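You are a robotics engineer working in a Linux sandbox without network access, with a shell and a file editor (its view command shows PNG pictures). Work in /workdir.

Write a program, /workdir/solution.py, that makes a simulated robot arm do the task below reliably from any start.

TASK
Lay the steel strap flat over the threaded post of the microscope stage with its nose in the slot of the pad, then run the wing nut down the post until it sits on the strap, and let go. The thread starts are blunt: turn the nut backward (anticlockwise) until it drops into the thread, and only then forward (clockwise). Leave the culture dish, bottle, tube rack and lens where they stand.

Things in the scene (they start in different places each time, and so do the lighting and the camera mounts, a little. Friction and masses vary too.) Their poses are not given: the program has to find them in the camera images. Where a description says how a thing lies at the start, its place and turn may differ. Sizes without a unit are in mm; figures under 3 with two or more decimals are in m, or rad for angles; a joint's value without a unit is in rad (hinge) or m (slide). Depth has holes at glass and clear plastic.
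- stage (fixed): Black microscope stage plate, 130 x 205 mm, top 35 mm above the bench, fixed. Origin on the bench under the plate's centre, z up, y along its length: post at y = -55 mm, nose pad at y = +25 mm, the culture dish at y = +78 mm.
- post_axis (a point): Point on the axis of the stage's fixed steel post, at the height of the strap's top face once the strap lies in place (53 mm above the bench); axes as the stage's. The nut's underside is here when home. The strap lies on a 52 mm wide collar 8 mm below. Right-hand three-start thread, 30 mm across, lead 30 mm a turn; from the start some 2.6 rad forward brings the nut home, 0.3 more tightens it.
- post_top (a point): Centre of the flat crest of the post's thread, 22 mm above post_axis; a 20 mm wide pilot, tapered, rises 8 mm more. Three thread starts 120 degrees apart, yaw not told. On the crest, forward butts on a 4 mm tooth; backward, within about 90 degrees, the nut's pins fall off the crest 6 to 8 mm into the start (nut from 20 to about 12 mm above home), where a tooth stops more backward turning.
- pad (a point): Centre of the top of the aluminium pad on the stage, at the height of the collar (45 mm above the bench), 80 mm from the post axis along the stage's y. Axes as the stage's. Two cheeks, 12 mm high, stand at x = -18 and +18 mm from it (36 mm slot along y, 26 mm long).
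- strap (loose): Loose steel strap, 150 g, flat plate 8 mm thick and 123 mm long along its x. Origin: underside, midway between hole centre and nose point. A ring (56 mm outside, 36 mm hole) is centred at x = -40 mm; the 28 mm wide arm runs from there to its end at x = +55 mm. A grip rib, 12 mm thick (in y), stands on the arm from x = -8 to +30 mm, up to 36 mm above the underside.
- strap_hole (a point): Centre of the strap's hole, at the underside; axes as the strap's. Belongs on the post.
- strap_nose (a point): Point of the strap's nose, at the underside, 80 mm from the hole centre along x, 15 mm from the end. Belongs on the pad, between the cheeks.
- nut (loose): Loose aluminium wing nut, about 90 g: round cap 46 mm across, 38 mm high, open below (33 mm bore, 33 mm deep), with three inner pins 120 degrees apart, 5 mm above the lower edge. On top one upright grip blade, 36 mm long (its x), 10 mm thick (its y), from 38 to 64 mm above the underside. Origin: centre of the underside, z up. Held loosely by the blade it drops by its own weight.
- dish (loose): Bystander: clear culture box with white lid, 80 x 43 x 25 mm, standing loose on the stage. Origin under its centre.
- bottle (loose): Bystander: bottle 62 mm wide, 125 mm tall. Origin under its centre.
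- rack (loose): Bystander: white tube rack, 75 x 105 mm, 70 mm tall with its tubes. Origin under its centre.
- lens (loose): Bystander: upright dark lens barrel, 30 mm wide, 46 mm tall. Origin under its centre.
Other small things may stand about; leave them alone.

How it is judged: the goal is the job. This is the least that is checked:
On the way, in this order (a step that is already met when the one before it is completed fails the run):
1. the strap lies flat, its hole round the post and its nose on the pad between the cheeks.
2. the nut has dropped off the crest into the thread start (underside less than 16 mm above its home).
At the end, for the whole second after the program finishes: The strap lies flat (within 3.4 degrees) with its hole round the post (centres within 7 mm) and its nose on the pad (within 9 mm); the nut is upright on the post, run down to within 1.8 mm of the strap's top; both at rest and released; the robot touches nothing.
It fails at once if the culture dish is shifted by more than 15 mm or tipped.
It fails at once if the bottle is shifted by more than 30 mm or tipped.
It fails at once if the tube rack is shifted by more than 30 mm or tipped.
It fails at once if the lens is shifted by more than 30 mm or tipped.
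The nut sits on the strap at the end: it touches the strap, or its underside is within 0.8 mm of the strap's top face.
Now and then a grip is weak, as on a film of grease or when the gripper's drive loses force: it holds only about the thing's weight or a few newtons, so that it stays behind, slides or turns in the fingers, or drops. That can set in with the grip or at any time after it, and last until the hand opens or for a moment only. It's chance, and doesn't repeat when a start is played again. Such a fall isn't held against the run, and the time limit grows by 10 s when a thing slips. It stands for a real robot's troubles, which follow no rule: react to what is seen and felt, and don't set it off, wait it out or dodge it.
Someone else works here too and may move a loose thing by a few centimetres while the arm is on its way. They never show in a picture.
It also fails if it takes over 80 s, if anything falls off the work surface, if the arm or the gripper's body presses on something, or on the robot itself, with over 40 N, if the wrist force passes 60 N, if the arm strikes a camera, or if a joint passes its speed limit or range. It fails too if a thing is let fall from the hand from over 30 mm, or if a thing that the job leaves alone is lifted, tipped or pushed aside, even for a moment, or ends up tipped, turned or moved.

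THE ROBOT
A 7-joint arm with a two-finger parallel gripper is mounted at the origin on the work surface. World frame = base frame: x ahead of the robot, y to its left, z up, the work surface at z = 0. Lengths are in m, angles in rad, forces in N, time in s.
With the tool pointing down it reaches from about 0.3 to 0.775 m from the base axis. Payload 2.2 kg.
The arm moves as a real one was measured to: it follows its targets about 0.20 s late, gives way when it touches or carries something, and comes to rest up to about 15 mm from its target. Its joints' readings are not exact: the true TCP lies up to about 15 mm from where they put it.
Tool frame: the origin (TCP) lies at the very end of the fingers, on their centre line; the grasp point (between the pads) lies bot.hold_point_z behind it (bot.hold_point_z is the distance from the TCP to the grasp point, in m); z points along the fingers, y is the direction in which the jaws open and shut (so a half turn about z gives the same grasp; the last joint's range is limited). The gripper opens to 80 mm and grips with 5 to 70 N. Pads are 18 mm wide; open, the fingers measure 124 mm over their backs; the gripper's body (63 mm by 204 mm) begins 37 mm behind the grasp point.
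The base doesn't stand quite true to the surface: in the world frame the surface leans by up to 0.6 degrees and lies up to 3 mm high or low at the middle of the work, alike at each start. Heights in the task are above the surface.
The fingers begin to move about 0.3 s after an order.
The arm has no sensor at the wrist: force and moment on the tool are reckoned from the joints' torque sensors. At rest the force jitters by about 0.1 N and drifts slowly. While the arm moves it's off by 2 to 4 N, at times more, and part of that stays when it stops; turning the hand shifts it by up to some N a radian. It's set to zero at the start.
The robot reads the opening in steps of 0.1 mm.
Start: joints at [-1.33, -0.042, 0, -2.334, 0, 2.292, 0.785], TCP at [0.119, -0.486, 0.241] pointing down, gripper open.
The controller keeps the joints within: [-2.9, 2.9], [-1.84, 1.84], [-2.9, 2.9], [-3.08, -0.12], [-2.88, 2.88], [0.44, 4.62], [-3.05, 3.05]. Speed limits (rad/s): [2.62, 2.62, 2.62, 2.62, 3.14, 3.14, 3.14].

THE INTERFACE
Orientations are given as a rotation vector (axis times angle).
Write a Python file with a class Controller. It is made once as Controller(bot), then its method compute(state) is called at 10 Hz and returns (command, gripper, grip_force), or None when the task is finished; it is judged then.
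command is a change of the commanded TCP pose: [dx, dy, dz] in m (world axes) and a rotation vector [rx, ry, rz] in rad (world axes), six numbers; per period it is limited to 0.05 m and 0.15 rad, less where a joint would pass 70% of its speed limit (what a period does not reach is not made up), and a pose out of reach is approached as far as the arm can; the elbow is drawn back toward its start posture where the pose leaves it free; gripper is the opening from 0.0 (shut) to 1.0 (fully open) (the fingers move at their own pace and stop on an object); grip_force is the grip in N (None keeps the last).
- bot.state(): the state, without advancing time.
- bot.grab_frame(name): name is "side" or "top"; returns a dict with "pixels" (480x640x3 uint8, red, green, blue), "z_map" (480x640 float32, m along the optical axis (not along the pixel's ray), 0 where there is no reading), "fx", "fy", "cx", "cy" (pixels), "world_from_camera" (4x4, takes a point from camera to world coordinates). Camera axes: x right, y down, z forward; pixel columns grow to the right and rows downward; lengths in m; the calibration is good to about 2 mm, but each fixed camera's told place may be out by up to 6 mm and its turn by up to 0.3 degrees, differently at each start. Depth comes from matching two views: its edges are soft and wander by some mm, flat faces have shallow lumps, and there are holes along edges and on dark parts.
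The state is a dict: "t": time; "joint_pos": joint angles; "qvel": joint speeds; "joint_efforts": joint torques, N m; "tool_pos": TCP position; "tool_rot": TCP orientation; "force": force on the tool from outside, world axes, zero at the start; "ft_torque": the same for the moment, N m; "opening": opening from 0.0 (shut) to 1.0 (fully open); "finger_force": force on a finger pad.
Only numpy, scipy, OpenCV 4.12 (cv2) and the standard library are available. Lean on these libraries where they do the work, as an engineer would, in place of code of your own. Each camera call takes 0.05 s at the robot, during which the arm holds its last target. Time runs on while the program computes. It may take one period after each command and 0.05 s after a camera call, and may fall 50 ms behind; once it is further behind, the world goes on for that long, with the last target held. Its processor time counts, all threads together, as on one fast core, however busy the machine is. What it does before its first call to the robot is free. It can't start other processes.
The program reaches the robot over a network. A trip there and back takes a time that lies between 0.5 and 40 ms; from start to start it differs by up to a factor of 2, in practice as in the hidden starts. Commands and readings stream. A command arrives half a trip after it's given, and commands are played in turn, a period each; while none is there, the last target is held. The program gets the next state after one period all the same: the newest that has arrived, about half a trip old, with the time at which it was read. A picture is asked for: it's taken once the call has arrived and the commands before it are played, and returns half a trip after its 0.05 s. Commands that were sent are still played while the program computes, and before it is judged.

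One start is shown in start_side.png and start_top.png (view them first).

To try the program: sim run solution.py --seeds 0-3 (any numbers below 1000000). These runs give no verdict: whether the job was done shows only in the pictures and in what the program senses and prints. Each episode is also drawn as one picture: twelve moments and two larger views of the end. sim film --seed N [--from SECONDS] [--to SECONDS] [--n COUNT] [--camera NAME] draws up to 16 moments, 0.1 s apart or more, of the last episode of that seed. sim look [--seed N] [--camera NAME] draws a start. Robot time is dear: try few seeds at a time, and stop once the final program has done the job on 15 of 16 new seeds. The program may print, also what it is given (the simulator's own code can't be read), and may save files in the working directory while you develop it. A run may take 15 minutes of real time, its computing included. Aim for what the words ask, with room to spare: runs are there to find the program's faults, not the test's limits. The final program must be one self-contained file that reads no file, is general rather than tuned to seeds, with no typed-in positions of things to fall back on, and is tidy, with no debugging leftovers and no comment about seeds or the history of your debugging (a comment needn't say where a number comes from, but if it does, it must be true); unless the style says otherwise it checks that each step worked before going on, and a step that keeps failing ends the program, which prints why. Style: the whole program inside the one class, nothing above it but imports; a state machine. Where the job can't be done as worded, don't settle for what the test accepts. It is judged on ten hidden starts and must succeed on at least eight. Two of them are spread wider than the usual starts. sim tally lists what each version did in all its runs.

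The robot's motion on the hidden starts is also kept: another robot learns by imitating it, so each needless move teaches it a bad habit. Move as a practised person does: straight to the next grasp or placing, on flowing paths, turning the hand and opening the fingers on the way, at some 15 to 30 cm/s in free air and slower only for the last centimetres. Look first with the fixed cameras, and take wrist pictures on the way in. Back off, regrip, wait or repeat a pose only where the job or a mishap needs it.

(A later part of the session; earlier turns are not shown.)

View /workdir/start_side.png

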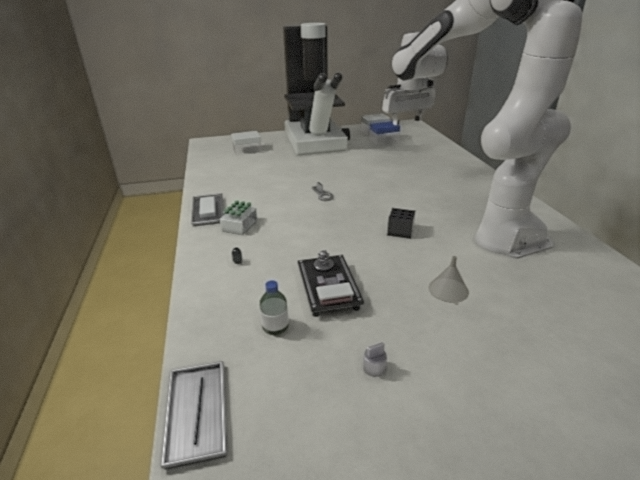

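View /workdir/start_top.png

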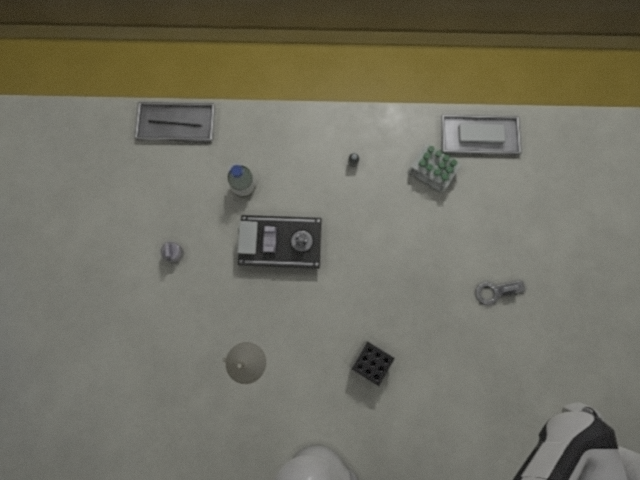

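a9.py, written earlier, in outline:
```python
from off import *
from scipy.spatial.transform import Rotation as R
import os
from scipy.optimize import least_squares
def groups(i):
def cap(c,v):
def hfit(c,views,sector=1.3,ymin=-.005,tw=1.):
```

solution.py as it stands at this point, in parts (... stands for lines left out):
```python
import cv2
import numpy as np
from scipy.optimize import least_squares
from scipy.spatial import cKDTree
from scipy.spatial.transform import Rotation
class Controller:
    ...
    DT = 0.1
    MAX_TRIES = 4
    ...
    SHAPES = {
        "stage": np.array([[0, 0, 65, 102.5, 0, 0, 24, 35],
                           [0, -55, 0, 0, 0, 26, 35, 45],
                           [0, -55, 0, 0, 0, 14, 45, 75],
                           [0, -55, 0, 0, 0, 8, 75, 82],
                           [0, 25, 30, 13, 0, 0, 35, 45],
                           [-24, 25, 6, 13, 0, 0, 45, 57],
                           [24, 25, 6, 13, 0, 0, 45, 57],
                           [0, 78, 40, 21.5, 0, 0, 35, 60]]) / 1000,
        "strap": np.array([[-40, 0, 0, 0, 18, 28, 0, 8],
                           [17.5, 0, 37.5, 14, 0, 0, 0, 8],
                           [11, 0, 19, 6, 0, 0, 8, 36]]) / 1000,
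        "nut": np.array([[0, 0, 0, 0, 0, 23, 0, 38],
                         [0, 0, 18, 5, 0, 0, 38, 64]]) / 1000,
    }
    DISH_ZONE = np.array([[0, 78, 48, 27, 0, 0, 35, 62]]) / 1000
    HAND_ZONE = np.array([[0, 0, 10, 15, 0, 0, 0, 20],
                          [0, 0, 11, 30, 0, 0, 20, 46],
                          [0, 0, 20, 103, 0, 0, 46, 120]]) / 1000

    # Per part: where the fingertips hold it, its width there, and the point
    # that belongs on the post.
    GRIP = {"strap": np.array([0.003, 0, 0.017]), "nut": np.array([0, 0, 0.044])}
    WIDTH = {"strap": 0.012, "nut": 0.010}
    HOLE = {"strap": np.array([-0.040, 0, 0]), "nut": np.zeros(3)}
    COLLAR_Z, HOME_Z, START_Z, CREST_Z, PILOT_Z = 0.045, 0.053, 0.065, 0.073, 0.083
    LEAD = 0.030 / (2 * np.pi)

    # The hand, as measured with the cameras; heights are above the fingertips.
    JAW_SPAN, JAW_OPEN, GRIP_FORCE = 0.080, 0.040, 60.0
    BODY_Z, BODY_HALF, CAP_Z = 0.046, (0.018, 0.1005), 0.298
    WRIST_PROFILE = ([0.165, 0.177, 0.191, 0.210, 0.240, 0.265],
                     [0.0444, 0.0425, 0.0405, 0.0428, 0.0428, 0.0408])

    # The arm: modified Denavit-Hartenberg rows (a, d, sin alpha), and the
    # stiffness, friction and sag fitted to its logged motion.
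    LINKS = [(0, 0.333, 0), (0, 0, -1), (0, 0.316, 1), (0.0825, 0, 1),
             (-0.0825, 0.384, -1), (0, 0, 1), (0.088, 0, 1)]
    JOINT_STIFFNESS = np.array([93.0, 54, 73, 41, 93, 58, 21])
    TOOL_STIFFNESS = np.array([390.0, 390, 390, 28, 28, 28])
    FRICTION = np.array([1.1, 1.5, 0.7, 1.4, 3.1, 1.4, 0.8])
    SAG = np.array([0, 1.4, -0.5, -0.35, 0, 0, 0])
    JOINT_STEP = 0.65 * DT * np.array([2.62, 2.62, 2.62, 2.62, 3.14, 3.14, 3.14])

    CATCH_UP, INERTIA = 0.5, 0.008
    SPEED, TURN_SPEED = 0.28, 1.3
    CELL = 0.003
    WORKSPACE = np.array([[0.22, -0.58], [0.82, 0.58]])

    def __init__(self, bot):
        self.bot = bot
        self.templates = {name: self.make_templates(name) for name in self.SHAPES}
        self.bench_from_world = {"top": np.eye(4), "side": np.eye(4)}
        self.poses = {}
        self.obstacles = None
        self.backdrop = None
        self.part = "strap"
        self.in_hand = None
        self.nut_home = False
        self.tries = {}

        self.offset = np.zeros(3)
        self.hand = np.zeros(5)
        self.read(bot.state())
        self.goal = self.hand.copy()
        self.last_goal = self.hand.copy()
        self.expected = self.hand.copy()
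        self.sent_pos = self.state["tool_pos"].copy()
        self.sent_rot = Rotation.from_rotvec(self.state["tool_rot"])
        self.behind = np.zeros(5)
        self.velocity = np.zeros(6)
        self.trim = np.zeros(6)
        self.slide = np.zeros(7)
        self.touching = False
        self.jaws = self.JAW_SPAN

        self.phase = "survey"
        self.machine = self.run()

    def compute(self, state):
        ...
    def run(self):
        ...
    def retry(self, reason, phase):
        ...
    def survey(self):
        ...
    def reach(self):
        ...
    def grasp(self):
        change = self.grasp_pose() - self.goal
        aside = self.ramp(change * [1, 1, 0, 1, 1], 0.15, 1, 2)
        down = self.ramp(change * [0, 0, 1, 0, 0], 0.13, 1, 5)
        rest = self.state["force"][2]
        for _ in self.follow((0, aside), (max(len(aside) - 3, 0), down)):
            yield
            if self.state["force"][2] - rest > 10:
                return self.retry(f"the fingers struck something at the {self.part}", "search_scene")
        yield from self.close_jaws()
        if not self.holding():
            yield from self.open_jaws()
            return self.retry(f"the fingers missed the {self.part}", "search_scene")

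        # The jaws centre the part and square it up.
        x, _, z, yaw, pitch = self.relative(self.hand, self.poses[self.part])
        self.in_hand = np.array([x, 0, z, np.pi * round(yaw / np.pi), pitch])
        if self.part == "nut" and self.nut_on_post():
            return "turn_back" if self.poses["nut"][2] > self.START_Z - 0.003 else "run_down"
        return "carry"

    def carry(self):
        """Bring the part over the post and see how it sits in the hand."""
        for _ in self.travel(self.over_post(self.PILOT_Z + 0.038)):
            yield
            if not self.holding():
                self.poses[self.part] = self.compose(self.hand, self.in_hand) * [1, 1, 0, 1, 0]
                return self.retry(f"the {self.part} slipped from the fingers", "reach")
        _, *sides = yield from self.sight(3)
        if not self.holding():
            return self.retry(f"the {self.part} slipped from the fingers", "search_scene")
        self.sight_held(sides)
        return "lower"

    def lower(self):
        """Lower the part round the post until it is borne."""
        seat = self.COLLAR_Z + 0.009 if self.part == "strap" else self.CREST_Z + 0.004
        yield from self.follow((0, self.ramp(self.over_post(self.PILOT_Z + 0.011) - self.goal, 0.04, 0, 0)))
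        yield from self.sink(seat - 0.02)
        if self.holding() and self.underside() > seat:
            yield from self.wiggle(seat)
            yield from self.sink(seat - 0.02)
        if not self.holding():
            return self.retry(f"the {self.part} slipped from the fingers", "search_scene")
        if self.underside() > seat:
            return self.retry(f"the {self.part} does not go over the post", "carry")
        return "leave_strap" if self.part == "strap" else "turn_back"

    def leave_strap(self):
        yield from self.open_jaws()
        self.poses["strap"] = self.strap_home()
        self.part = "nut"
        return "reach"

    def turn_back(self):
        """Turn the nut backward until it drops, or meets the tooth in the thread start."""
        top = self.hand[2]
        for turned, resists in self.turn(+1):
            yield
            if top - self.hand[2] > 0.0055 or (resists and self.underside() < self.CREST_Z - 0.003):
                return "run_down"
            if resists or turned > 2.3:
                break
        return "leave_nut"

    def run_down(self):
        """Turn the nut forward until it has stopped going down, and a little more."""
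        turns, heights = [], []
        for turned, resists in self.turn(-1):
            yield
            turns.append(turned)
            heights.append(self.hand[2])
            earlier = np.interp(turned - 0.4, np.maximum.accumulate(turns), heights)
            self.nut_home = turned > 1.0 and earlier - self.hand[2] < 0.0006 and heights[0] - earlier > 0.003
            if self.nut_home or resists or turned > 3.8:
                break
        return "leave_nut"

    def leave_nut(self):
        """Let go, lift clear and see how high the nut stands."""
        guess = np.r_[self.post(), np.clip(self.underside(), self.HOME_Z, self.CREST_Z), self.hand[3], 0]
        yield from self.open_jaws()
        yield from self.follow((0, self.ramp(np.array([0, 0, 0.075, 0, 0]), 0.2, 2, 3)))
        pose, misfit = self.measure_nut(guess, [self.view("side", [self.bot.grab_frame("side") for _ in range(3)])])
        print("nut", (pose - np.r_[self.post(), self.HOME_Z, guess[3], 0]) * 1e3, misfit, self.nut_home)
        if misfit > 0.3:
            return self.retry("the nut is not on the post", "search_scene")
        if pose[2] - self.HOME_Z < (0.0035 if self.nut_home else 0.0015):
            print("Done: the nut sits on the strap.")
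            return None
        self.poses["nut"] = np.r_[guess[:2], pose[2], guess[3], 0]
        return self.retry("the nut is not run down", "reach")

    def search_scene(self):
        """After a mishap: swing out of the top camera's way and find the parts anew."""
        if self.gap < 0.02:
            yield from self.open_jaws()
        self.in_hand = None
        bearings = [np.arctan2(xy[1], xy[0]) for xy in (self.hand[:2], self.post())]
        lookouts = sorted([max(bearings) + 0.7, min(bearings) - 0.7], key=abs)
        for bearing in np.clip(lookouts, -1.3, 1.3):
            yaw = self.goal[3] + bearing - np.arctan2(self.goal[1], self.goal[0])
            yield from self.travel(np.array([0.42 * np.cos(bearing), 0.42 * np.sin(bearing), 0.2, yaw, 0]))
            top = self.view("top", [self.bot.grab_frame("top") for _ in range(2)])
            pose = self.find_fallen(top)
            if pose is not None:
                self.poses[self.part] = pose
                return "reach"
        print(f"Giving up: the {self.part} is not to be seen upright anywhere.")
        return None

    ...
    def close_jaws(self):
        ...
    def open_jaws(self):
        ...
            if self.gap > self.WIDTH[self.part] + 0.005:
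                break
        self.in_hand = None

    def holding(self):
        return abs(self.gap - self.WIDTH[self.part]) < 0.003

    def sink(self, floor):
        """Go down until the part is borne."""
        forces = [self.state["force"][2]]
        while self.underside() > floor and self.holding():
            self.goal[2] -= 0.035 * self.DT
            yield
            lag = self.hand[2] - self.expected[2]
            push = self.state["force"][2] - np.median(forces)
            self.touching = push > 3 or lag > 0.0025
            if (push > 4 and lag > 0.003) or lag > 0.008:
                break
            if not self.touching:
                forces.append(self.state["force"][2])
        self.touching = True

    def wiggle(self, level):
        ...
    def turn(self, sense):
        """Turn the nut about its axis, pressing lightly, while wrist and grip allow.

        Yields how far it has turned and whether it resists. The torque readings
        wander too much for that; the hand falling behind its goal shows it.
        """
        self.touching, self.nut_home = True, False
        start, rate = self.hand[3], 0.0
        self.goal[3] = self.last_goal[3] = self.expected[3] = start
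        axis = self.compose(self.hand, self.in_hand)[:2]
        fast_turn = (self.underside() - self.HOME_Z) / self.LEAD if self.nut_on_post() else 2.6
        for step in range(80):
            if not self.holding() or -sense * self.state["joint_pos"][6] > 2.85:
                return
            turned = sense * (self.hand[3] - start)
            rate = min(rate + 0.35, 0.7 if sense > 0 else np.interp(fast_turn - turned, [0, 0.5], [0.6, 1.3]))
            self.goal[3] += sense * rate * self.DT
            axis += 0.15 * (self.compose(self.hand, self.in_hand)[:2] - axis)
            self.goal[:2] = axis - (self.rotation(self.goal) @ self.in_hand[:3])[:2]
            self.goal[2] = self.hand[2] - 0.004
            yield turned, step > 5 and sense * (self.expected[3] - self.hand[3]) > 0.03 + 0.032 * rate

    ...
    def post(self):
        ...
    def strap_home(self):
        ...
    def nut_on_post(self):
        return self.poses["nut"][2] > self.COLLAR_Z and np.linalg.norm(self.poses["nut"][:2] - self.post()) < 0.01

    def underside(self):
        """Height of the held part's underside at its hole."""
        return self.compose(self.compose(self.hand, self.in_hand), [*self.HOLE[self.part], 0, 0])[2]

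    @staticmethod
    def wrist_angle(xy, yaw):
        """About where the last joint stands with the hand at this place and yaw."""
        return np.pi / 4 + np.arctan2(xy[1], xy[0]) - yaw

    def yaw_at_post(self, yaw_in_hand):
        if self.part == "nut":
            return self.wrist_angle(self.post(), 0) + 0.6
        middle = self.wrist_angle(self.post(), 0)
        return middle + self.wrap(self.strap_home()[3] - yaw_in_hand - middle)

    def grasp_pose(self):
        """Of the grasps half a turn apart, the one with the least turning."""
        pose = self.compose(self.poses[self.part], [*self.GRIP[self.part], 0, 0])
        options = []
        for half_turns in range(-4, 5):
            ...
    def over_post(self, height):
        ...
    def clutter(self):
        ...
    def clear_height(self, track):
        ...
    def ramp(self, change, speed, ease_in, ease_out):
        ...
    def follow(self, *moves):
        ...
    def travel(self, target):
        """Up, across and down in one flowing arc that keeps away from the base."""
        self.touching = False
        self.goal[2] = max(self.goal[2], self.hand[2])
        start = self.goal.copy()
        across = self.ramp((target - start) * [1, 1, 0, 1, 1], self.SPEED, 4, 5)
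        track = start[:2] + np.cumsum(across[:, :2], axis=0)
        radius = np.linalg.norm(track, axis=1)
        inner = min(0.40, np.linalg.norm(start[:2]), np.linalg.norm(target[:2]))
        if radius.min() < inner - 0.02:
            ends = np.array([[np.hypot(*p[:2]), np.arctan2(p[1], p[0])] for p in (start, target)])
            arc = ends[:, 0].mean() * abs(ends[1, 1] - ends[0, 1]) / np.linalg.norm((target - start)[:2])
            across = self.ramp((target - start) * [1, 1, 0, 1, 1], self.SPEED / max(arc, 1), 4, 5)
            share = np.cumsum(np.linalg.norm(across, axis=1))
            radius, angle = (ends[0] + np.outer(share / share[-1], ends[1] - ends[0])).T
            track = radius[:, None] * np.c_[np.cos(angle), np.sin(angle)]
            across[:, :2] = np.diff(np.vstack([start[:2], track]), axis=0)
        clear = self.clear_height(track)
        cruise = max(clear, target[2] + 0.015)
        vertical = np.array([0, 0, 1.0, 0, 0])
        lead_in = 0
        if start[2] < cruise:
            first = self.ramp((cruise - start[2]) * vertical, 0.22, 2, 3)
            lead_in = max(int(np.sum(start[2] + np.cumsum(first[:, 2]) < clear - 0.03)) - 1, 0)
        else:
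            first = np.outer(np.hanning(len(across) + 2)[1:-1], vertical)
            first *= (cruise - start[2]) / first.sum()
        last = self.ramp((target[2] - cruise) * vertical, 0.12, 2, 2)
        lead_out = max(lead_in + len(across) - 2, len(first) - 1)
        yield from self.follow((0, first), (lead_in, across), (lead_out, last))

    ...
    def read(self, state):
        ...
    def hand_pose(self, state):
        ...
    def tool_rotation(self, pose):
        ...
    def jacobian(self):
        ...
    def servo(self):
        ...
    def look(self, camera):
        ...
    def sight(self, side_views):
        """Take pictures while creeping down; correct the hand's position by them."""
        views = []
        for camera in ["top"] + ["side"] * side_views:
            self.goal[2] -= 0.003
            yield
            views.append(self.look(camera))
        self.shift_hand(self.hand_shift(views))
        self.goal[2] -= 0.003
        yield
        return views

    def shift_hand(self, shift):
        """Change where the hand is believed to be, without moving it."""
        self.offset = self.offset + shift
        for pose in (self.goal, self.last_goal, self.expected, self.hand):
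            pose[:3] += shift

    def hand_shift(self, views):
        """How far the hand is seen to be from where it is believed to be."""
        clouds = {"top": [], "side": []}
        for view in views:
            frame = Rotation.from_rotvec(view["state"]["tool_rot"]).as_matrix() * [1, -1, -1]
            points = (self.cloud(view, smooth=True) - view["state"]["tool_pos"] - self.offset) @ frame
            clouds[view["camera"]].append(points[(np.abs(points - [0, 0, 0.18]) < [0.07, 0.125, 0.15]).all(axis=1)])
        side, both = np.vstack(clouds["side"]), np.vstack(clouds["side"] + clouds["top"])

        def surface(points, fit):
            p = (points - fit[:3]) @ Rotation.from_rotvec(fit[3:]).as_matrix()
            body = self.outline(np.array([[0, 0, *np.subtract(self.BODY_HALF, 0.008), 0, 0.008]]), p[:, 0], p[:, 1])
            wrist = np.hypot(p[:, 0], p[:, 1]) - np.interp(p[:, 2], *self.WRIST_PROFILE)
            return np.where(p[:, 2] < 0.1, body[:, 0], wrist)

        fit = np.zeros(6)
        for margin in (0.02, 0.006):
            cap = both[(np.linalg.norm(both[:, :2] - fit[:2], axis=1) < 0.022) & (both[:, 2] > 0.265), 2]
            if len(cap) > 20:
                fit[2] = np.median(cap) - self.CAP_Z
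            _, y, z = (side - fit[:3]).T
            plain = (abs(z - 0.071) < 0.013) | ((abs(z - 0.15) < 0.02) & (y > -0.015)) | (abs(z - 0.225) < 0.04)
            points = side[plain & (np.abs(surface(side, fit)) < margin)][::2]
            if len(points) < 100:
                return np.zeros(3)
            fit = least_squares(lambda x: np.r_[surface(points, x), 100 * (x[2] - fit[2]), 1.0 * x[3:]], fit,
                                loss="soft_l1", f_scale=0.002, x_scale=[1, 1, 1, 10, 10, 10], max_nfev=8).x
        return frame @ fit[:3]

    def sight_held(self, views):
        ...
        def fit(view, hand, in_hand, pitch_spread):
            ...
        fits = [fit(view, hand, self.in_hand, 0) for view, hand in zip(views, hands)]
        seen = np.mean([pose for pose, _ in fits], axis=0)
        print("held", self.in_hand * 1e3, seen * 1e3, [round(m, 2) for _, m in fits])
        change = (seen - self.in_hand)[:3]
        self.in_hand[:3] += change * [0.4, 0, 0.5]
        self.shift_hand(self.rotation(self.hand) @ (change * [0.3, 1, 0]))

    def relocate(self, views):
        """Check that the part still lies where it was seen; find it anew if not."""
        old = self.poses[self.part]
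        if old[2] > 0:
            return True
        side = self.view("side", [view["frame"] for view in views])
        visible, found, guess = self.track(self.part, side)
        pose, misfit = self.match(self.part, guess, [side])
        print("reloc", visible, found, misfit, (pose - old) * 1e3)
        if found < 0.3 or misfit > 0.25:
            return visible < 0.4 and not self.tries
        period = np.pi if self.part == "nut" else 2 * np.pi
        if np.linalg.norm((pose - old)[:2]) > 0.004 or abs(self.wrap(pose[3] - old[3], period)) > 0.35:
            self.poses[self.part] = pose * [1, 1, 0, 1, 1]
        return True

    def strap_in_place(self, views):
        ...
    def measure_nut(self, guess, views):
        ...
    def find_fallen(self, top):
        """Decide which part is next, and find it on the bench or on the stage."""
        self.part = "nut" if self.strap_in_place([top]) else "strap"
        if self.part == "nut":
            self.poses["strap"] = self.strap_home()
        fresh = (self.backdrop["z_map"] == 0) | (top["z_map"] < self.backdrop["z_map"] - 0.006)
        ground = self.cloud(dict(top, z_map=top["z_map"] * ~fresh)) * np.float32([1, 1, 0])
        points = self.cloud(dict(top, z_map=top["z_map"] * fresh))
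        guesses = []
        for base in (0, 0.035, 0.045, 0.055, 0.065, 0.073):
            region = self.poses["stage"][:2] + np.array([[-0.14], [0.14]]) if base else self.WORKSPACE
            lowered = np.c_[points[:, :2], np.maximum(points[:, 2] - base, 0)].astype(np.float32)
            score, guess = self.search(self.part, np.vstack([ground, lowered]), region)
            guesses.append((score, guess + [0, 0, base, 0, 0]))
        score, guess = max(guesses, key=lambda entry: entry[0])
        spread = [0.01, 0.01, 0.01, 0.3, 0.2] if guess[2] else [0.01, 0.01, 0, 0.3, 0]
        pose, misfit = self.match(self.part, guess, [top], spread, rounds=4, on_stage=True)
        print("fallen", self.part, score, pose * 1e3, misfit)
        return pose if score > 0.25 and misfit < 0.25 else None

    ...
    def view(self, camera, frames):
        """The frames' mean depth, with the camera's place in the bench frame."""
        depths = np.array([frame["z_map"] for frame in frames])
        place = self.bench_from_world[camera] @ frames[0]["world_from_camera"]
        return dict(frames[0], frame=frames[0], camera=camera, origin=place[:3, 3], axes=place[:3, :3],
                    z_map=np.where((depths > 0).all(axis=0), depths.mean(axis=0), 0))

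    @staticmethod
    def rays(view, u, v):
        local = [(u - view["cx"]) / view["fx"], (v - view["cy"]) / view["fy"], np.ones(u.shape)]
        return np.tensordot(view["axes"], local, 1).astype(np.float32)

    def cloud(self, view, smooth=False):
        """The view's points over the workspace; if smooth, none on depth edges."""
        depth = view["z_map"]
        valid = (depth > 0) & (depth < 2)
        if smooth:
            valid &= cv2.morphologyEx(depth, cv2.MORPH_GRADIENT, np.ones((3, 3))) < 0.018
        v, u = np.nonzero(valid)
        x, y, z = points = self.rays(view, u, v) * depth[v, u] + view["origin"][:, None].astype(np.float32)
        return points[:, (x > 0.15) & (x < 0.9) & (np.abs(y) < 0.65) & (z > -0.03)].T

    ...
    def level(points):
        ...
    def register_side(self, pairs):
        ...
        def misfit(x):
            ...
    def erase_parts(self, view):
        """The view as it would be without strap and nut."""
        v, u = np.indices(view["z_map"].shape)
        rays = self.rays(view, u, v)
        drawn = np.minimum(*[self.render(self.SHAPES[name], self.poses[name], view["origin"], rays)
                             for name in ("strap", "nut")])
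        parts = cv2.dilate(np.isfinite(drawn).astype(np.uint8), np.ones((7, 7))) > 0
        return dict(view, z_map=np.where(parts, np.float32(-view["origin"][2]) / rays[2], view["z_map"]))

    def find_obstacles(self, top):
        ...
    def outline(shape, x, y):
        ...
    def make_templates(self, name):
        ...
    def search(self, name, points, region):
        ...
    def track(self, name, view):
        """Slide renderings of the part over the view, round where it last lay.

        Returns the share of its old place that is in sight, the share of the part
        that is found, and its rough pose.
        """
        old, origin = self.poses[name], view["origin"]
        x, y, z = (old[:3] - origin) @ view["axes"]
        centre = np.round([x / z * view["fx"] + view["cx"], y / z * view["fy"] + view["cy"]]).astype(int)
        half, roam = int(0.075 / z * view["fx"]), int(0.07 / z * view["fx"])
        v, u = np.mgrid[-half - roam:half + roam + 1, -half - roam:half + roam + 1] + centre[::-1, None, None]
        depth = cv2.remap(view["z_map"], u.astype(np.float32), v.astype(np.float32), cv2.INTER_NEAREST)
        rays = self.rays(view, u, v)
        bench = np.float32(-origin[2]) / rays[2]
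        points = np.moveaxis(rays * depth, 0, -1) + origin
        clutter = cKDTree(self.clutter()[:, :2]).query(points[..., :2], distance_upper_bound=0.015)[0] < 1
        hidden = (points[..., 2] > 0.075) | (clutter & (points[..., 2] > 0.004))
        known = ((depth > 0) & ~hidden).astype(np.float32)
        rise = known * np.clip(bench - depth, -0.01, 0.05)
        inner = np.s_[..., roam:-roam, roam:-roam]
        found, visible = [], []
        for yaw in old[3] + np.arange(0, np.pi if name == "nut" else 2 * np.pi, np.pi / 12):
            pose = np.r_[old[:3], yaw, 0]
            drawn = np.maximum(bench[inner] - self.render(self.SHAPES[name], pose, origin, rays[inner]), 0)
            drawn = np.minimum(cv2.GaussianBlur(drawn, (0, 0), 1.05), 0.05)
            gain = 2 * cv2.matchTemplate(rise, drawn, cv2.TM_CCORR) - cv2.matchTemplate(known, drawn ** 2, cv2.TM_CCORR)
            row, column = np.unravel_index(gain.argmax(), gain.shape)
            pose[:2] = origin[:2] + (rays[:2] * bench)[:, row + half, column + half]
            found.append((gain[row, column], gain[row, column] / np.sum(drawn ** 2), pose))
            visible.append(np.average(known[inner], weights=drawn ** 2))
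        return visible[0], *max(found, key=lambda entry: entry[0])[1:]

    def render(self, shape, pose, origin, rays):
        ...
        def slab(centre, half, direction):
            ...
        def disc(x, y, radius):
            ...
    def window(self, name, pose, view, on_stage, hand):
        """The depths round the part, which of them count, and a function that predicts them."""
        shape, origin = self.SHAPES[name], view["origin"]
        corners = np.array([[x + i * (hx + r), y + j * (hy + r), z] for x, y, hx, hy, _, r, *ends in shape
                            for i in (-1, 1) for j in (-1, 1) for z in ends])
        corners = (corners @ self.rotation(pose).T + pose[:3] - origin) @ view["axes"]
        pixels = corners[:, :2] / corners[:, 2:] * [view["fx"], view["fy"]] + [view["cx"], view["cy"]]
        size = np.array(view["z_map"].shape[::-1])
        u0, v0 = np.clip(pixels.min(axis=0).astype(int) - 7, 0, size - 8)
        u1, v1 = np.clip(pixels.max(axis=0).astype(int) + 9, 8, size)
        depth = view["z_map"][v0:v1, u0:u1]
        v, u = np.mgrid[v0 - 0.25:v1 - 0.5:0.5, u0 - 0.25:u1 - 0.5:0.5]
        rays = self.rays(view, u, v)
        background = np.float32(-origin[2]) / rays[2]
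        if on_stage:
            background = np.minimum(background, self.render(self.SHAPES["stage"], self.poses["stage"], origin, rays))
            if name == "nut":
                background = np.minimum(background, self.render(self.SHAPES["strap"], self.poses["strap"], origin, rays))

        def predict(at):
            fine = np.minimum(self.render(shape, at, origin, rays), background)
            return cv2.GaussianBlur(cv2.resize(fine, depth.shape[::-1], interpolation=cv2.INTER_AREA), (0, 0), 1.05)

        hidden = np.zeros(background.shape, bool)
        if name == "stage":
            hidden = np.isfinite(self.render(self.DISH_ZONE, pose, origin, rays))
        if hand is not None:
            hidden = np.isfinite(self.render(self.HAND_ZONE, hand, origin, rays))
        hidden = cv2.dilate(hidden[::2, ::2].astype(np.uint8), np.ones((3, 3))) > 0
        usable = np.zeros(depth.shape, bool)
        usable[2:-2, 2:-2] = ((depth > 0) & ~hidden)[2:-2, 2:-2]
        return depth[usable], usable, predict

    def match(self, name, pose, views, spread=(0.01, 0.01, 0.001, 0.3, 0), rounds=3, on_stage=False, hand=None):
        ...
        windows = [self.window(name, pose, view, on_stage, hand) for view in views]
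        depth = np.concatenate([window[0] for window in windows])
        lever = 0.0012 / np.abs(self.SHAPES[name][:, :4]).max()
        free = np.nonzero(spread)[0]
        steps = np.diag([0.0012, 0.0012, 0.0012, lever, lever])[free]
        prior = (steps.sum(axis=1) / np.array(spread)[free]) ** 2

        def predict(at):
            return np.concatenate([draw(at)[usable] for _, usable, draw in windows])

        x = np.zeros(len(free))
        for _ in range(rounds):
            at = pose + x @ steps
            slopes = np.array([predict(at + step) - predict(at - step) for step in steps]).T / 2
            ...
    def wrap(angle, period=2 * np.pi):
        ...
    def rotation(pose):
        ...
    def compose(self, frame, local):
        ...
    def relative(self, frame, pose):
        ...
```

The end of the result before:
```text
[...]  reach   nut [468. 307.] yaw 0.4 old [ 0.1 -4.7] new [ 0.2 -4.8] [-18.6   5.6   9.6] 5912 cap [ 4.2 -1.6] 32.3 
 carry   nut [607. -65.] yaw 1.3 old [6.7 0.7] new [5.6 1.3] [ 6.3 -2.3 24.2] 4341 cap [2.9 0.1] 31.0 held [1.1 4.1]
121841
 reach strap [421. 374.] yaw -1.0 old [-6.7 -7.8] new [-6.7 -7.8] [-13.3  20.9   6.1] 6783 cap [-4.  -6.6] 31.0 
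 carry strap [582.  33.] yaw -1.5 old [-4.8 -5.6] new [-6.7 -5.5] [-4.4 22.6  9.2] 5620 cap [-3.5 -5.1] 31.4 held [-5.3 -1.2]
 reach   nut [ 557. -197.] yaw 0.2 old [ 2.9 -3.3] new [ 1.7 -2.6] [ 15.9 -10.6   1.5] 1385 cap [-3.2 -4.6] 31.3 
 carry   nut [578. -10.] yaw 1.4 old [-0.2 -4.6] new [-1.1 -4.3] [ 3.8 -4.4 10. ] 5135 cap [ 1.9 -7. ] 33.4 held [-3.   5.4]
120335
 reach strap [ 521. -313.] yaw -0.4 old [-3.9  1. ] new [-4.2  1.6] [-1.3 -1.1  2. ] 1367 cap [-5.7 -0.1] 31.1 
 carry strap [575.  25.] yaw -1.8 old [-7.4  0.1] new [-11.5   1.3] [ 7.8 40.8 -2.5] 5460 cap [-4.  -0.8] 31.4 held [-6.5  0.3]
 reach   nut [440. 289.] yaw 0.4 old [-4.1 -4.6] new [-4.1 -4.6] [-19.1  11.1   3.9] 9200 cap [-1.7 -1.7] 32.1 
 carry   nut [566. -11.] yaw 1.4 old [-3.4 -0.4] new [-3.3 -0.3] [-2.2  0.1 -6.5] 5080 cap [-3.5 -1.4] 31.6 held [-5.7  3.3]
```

```bash
cd /workdir; cat > a10.py <<'E'
from a9 import *
ims=[]
for i in sys.argv[1:]:
    c,L,fs=load(i);T=[l for l in L if l['phase']=='run_down' and l['ih'] is not None][3:]
    if not T: continue
    A=np.vstack([np.c_[np.eye(2),-c.rotation(l['hand'])[:2,:2]] for l in T]);b=np.concatenate([l['st']['tool_pos'][:2] for l in T]);x=np.linalg.lstsq(A[:,:3],b)[0]
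    for c,views,ph,part,l,l2 in groups(i):
        if ph=='carry' and part=='nut':
            h=c.hand_pose(views[-1]['state']);off=c.post()-x[:2];tot=off+c.rotation(h)[:2,0]*(x[2]-l['ih'][0]);cp=cap(c,views[0])[0]
            d=np.mean([c.match(part,c.compose(c.hand_pose(v['state']),l['ih']),[v],[.008,.008,.008,0,0],rounds=5,on_stage=True,hand=c.hand_pose(v['state']))[0]-c.compose(c.hand_pose(v['state']),l['ih']) for v in views[1:]],0)
            ztrue=.053-T[-1]['hand'][2]-l['ih'][2]
            print(i,'true off',off*1e3,'ih err %.1f'%((x[2]-l['ih'][0])*1e3),'side-true',(hfit(c,views)[0]-off)*1e3,'cap-true',(cp-off)*1e3,'held-true',np.r_[d[:2]+c.offset[:2]-tot,d[2]-ztrue]*1e3,'zprior err %.1f'%(ztrue*1e3))
            v=views[-1];p=c.compose(h,l['ih'])+d;dep,us,pr=c.window('nut',p,v,True,h);r=np.zeros(us.shape);r[us]=dep-pr(p)[us];im=cv2.cvtColor(np.clip(128+r*6e3,0,255).astype(np.uint8),8);im[~us]=(0,0,120);ims.append(cv2.resize(im,(360,420),interpolation=0))
cv2.imwrite('pics/d.png',np.hstack(ims[:5]))
E
python3 a10.py 119117 121235 121759 121841 120335
```

View /workdir/pics/d.png

```text
119117 true off [-2.7  3.7] ih err 0.2 side-true [ 3.5 -3.5] cap-true [ 2.7 -3.3] held-true [0.8 0.7 0.6] zprior err 2.0
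121235 true off [-11.7  10.5] ih err -2.2 side-true [ 2.6 -1.6] cap-true [ 3.8 -2.3] held-true [ 0.3 -1.   1.5] zprior err -0.1
121759 true off [-0.4  0.6] ih err 1.2 side-true [6.  0.7] cap-true [ 3.3 -0.5] held-true [1.1 2.3 0.1] zprior err 1.5
121841 true off [-7.7 -2.3] ih err 7.9 side-true [ 6.6 -2. ] cap-true [ 9.6 -4.7] held-true [ 3.1 -0.   0.9] zprior err -0.3
120335 true off [-7.6  0. ] ih err 0.9 side-true [ 4.3 -0.3] cap-true [ 4.1 -1.4] held-true [ 1.7  2.4 -1.2] zprior err 5.2
```

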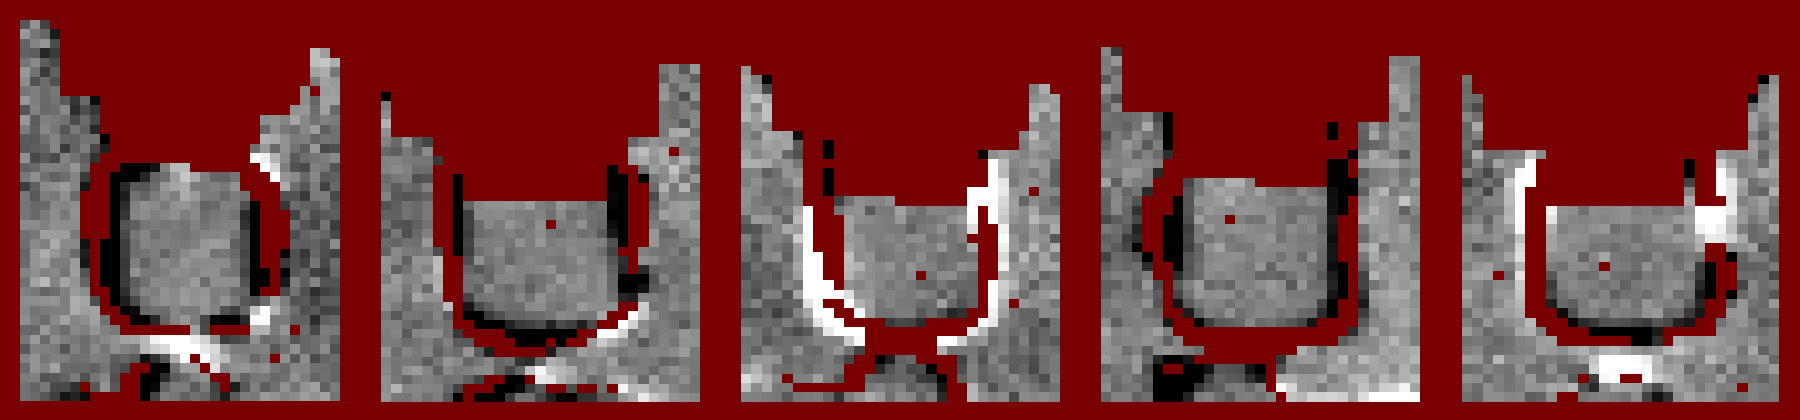

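```bash
cd /workdir; cat > ed.py <<'E'
s=open('solution.py').read()
def between(a,b,new):
    global s
    i=s.index(a);j=s.index(b,i);s=s[:i]+new+s[j:]
def rep(a,b):
    global s
    assert a in s,a
    s=s.replace(a,b)
import sys
exec(sys.stdin.read())
open('solution.py','w').write(s)
E
cp solution.py v1.py; python3 ed.py <<'E'
between("        def predict(at):\n            fine","        hidden = np.zeros",'''        valid = (depth > 0).astype(np.float32)
        cover = cv2.GaussianBlur(valid, (0, 0), self.BLUR) + 1e-6

        def predict(at):
            fine = np.minimum(self.render(shape, at, origin, rays), background)
            sharp = cv2.resize(fine, depth.shape[::-1], interpolation=cv2.INTER_AREA)
            smooth = cv2.GaussianBlur(sharp * valid, (0, 0), self.BLUR) / cover
            return np.where(depth > 0, smooth, sharp)

''')
rep("(0, 0), 1.05)","(0, 0), self.BLUR)")
rep("    CELL = 0.003\n","    CELL, BLUR = 0.003, 1.05\n")
E
python3 a10.py 119117 121235 121759 121841 120335
```

View /workdir/pics/d.png

```text
119117 true off [-2.7  3.7] ih err 0.2 side-true [ 3.5 -3.5] cap-true [ 2.7 -3.3] held-true [ 1.2 -0.2  0.6] zprior err 2.0
121235 true off [-11.7  10.5] ih err -2.2 side-true [ 2.6 -1.6] cap-true [ 3.8 -2.3] held-true [ 0.  -1.2  1.1] zprior err -0.1
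121759 true off [-0.4  0.6] ih err 1.2 side-true [6.  0.7] cap-true [ 3.3 -0.5] held-true [0.3 1.9 0. ] zprior err 1.5
121841 true off [-7.7 -2.3] ih err 7.9 side-true [ 6.6 -2. ] cap-true [ 9.6 -4.7] held-true [ 2.  -0.8  0.9] zprior err -0.3
120335 true off [-7.6  0. ] ih err 0.9 side-true [ 4.3 -0.3] cap-true [ 4.1 -1.4] held-true [ 2.8  1.7 -1.6] zprior err 5.2
```

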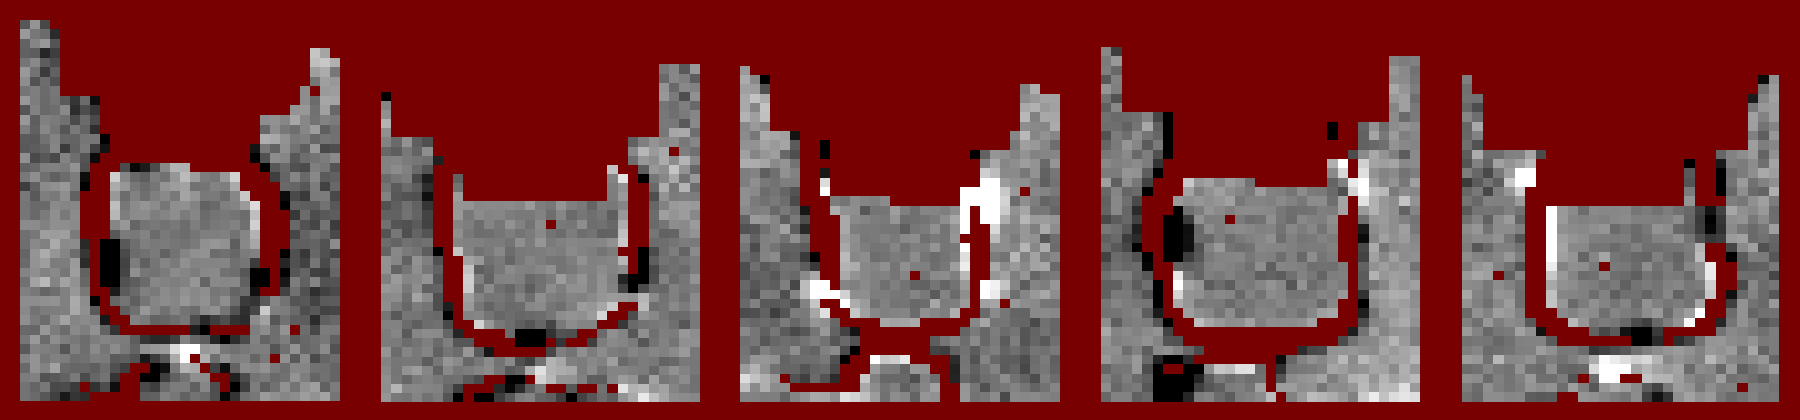

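```bash
cd /workdir; python3 ed.py <<'E'
between("    def hand_shift","    def relocate",'''    def hand_shift(self, top, sides):
        """How far the hand is seen to be from where it is believed to be."""
        state = sides[-1]["state"]
        frame = Rotation.from_rotvec(state["tool_rot"]).as_matrix() * [1, -1, -1]
        side = np.vstack([self.hand_points(view) for view in sides])
        points = np.vstack([side, self.hand_points(top)])
        outward = np.r_[state["tool_pos"][:2], 0] / np.linalg.norm(state["tool_pos"][:2])
        lean = self.LEAN * outward @ frame

        def surface(p, xy):
            x, y, z = (p - np.outer(p[:, 2], lean) - [*xy, 0]).T
            slab = self.outline(np.array([[0, 0, *np.subtract(self.BODY_HALF, 0.008), 0, 0.008]]), x, y)[:, 0]
            return np.where(z < 0.1, slab, np.hypot(x, y) - np.interp(z, *self.WRIST_PROFILE))

        # The wrist's cap gives the height; the plain parts of wrist and body, from the side, the place.
        shift = np.zeros(3)
        for margin in (0.02, 0.006):
            around = points - shift - self.CAP_Z * lean
            cap = points[(np.linalg.norm(around[:, :2], axis=1) < 0.022) & (around[:, 2] > 0.265), 2]
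            if len(cap) > 20:
                shift[2] = np.median(cap) - self.CAP_Z
            p = side - shift
            plain = ((np.abs(p[:, 2] - 0.071) < 0.013) | ((np.abs(p[:, 2] - 0.15) < 0.02) & (p[:, 1] > -0.005))
                     | ((np.abs(p[:, 2] - 0.225) < 0.04) & (p[:, :2] @ (outward @ frame)[:2] > -0.011)))
            p = p[plain & (np.abs(surface(p, [0, 0])) < margin)]
            if len(p) > 100:
                shift[:2] += least_squares(lambda xy: surface(p, xy), [0, 0], loss="soft_l1", f_scale=0.002).x
        shift = frame @ shift

        # The side camera judges distance well, but left and right worse than the top camera.
        miss = self.cap_miss(top, shift + self.CAP_Z * self.LEAN * outward)
        away = (state["tool_pos"] - sides[0]["origin"]) * [1, 1, 0]
        away /= np.linalg.norm(away)
        return shift + 0.75 * miss - 0.4 * (miss @ away) * away

    def hand_points(self, view):
        """The view's points near the hand, in the hand's believed frame, z toward the wrist."""
        frame = Rotation.from_rotvec(view["state"]["tool_rot"]).as_matrix() * [1, -1, -1]
        points = (self.cloud(view, smooth=True) - view["state"]["tool_pos"] - self.offset) @ frame
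        return points[(np.abs(points - [0, 0, 0.18]) < [0.07, 0.125, 0.15]).all(axis=1)]

    def cap_miss(self, view, shift):
        """How far the wrist's dark cap lies, in plan, from where the shift puts it; zero if unclear."""
        axis = Rotation.from_rotvec(view["state"]["tool_rot"]).as_matrix()[:, 2]
        centre = view["state"]["tool_pos"] + self.offset + shift - (self.CAP_Z - 0.003) * axis
        u, v, depth = self.window_round(view, centre, 32)
        rays = self.rays(view, u, v)
        spots = np.moveaxis(rays * (centre[2] - view["origin"][2]) / rays[2], 0, -1) + view["origin"] - centre
        radius = np.linalg.norm(spots, axis=-1)
        grey = cv2.remap(view["pixels"], u, v, cv2.INTER_NEAREST).mean(axis=2)
        dark, light = np.median(grey[radius < 0.015]), np.percentile(grey[radius < 0.045], 85)
        near = view["origin"][2] + rays[2] * depth > centre[2] - 0.03
        blob = (grey < 0.6 * dark + 0.4 * light) & near & (radius < 0.042)
        blob = cv2.morphologyEx(blob.astype(np.uint8), cv2.MORPH_OPEN, np.ones((7, 7))) > 0
        size = 0.042 * np.sqrt(blob.sum() / max(np.sum(radius < 0.042), 1))
        return spots[blob].mean(axis=0) if abs(size - self.CAP_RADIUS) < 0.002 else np.zeros(3)

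    def sight_held(self, views):
        """Update how the part sits in the hand, and by that the hand's position."""

        def fit(view, in_hand, pitch_spread):
            hand = self.hand_pose(view["state"])
            pose, misfit = self.match(self.part, self.compose(hand, in_hand), [view],
                                      [0.008, 0.008, 0.008, 0, pitch_spread], on_stage=True, hand=hand)
            return self.relative(hand, pose), misfit

        # A weak grip may have let it slide down or swing.
        seen, misfit = fit(views[0], self.in_hand, 0.2)
        print("first", (seen - self.in_hand) * 1e3, misfit)
        if misfit > 0.2:
            guesses = [self.in_hand + [0, 0, -drop, 0, pitch] for drop in (0.005, 0.013) for pitch in (-0.2, 0.2)]
            seen, misfit = min([(seen, misfit)] + [fit(views[0], guess, 0.2) for guess in guesses],
                               key=lambda entry: entry[1])
            print("second", (seen - self.in_hand) * 1e3, misfit)
        if abs(seen[2] - self.in_hand[2]) > 0.005 or abs(seen[4] - self.in_hand[4]) > 0.15:
            self.in_hand = seen * [1, 0, 1, 1, 1]

        change = (np.mean([fit(view, self.in_hand, 0)[0] for view in views], axis=0) - self.in_hand)[:3]
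        print("held", self.in_hand * 1e3, change * 1e3)
        self.in_hand[:3] += change * [0.5, 0, 0.5]
        self.shift_hand(self.rotation(self.hand) @ (change * [0.3, 0.85, 0]))

''')
rep("self.hand_shift(views))","self.hand_shift(views[0], views[1:]))")
rep("    WRIST_PROFILE =","    CAP_RADIUS, LEAN = 0.031, 0.012\n    WRIST_PROFILE =")
between("        x, y, z = (old[:3] - origin) @ view","        rays = self.rays(view, u, v)\n        bench",'''        scale = view["fx"] / ((old[:3] - origin) @ view["axes"])[2]
        half, roam = int(0.075 * scale), int(0.07 * scale)
        u, v, depth = self.window_round(view, old[:3], half + roam)
''')
rep("    def cloud(self",'''    @staticmethod
    def window_round(view, point, half):
        """Columns, rows and depths of the square of pixels centred on the point."""
        x, y, z = (point - view["origin"]) @ view["axes"]
        v, u = np.mgrid[-half:half + 1, -half:half + 1].astype(np.float32)
        u += round(x / z * view["fx"] + view["cx"])
        v += round(y / z * view["fy"] + view["cy"])
        return u, v, cv2.remap(view["z_map"], u, v, cv2.INTER_NEAREST)

    def cloud(self''')
between("        track = start[:2]","        clear = self.clear",'''        track = start[:2] + np.cumsum(across[:, :2], axis=0)
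        nearest = min(track, key=np.linalg.norm)
        bulge = min(0.38, np.linalg.norm(start[:2]), np.linalg.norm(target[:2])) / np.linalg.norm(nearest) - 1
        if bulge > 0:
            share = np.cumsum(np.linalg.norm(across, axis=1))
            track += np.outer(np.sin(np.pi * share / share[-1]), 1.2 * bulge * nearest)
            across[:, :2] = np.diff(np.vstack([start[:2], track]), axis=0)
''')
between("            first = np.outer(np.hanning","        last =",'''            glide = np.clip((start[2] - cruise) / (len(across) * self.DT) * 1.5, 0.001, 0.2)
            first = self.ramp((cruise - start[2]) * vertical, glide, 3, 3)
''')
rep("vertical, 0.12, 2, 2)","vertical, 0.16, 2, 3)")
between("    def turn_back","    def run_down",'''    def turn_back(self):
        """Turn the nut backward until it has dropped, or meets the tooth in the thread start."""
        heights = [self.underside()]
        for turned, resists in self.turn(+1):
            yield
            heights.append(self.underside())
            fallen = heights[0] - heights[-1] > 0.005 and heights[-2] - heights[-1] < 0.001
            if heights[-1] < self.CREST_Z - 0.004 and (fallen or resists):
                return "run_down"
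            if resists or turned > 2.4:
                break
        return "leave_nut"

''')
rep("        fast_turn = (self.underside() - self.HOME_Z) / self.LEAD if self.nut_on_post() else 2.6\n","")
rep("            rate = min(rate + 0.35, 0.7 if sense > 0 else np.interp(fast_turn - turned, [0, 0.5], [0.6, 1.3]))\n","""            if sense > 0:
                wanted = np.interp(self.underside(), [self.START_Z + 0.003, self.CREST_Z - 0.001], [0.45, 0.8])
            else:
                wanted = np.interp(self.underside() - self.HOME_Z, [0.001, 0.004], [0.7, 1.3])
            rate = min(rate + 0.35, wanted)
""")
rep("    LEAD = 0.030 / (2 * np.pi)\n","")
rep("""        while self.underside() > floor and self.holding():
            self.goal[2] -= 0.035 * self.DT
""","""        while self.underside() > floor and not self.lost():
            astray = np.linalg.norm((self.hand - self.goal)[:2]) > 0.0013
            self.goal[2] -= (0.015 if astray and self.underside() > self.PILOT_Z else 0.035) * self.DT
""")
rep("    def sink(self",'''    def lost(self):
        return self.gap < self.WIDTH[self.part] - 0.003

    def sink(self''')
rep("""            if not self.holding():
                self.poses""","""            if self.lost():
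                self.seen_from_top = False
                self.poses""")
rep("""        if not self.holding():
            return self.retry(f"the {self.part} slipped""","""        if self.lost():
            return self.retry(f"the {self.part} slipped""")
rep("if self.holding() and self.underside() > seat","if not self.lost() and self.underside() > seat")
rep("visible < 0.4 and not self.tries","visible < 0.5 and self.seen_from_top")
rep("        self.nut_home = False\n        self.tries","        self.seen_from_top = True\n        self.nut_home = False\n        self.tries")
rep("""                self.poses[self.part] = pose
                return "reach\"""","""                self.poses[self.part], self.seen_from_top = pose, True
                return "reach\"""")
rep("""        self.part = "nut"
        return""","""        self.part, self.seen_from_top = "nut", True
        return""")
rep("else 0.0015)","else 0.002)")
E
cat > a11.py <<'E'
from a9 import *
import time
for i in sys.argv[1:]:
    print(i)
    for c,views,ph,part,l,l2 in groups(i):
        c.offset=l['off'].copy();cm=C.cap_miss;o=[]
        c.cap_miss=lambda v,s:o.append(cm(c,v,s)) or o[-1]
        t=time.time();sh=c.hand_shift(views[0],views[1:]);t=time.time()-t;c.offset+=sh;print(ph,part,c.offset*1e3,'miss',o[0]*1e3,'%.2f'%t)
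        if ph=='carry':
            c.part=part;c.in_hand=l['ih'].copy();c.hand=c.hand_pose(views[-1]['state']);c.goal=c.hand*1;c.last_goal=c.hand*1;c.expected=c.hand*1;t=time.time();c.sight_held(views[1:]);print('  %.2f'%(time.time()-t))
E
export OMP_NUM_THREADS=1 OPENBLAS_NUM_THREADS=1; python3 a11.py 119117 121235 121759 121841 120335
```

```text
119117
reach strap [-3.3  2.5 -8.4] miss [-1.8  2.   0. ] 0.07
carry strap [-2.9  1.  -9.4] miss [-2.3 -0.9  0. ] 0.07
first [  2.9   0.9   2.3   0.  -34.4] 0.19597989949748743
held [  -3.5    0.   -16.7 6283.2   -3.8] [4.4 1.2 2.3]
  0.04
reach nut [-0.9 -1.4 -7.8] miss [-0.2 -2.7  0. ] 0.05
carry nut [-3.   1.4 -9.7] miss [-2.6 -0.2 -0. ] 0.08
first [ 1.2 -0.1  1.9  0.  95.1] 0.07046070460704607
held [  0.9   0.  -53.9   0.    1.1] [ 2.5 -0.4  2.1]
  0.02
121235
reach strap [-11.1   5.5  -9.2] miss [-0.4 -0.4 -0. ] 0.06
carry strap [-11.9   7.5  -9. ] miss [-1.1 -0.2 -0. ] 0.06
first [  0.4  -0.8   1.6   0.  -22.9] 0.10317460317460317
held [  -3.3    0.   -17.4 6283.2   -2.5] [ 1.5 -1.6  1.9]
  0.03
reach nut [ -9.6  11.5 -10.4] miss [-4.6  2.7 -0. ] 0.05
carry nut [-11.5   8.2  -9.9] miss [-2.  -0.2 -0. ] 0.07
first [-1.9  0.4  0.6  0.  13.9] 0.04918032786885246
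held [ -1.9   0.  -46.    0.   -0.5] [-1.1  0.4  0.9]
  0.02
121759
reach strap [-1.6  2.7 -6.4] miss [-0.8  0.   0. ] 0.05
carry strap [-1.2  1.  -8.4] miss [-1.5 -0.2  0. ] 0.07
first [ -1.1  -2.1   1.3   0.  -28.3] 0.0847457627118644
held [   2.3    0.   -16.8 3141.6    4.1] [-0.4 -0.3  1.8]
  0.03
reach nut [ 0.7 -3.2 -8.7] miss [ 1.8 -1.4 -0. ] 0.06
carry nut [-0.1  0.8 -9.2] miss [-3.9 -0.1  0. ] 0.07
first [  0.4   0.3   1.3   0.  115.1] 0.061068702290076333
held [ -0.8   0.  -43.7   0.    0.1] [2.6 0.8 1.3]
  0.02
121841
reach strap [-5.1 -7.6 -8.6] miss [-1.6 -2.8 -0. ] 0.07
carry strap [-6.6 -4.9 -8.8] miss [-3.  -0.5 -0. ] 0.08
first [ -2.4   1.6   2.7   0.  -24.9] 0.14285714285714285
held [   2.4    0.   -15.8 3141.6    4.1] [-2.6  1.7  4.3]
  0.03
reach nut [-5.7 -4.  -8.6] miss [-3.7  1.5  0. ] 0.05
carry nut [-6.  -4.9 -8.7] miss [-2.1 -0.7  0. ] 0.07
first [ 8.2  0.8  0.4  0.  45.8] 0.07602339181286549
held [ -2.1   0.  -46.1   0.    5. ] [9.5 0.4 0.2]
  0.02
120335
reach strap [ -8.    2.5 -10.2] miss [-2.8 -0.8  0. ] 0.06
carry strap [-7.2 -0.5 -9.6] miss [-2.4 -0.3  0. ] 0.06
first [-0.3  0.4  0.3  0.   5.1] 0.07344632768361582
held [   5.4    0.   -16.8 3141.6    0.8] [ 0.1  0.6 -0.2]
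  0.03
reach nut [-4.3 -2.7 -8.4] miss [-0.4 -1.6  0. ] 0.08
carry nut [-6.8 -0.3 -9.5] miss [-1.6 -1.7  0. ] 0.07
first [ 2.3 -0.2  4.   0.  23.1] 0.08936170212765958
held [ -0.7   0.  -42.7   0.   -1.7] [ 3.2 -0.5  3.2]
  0.02
```

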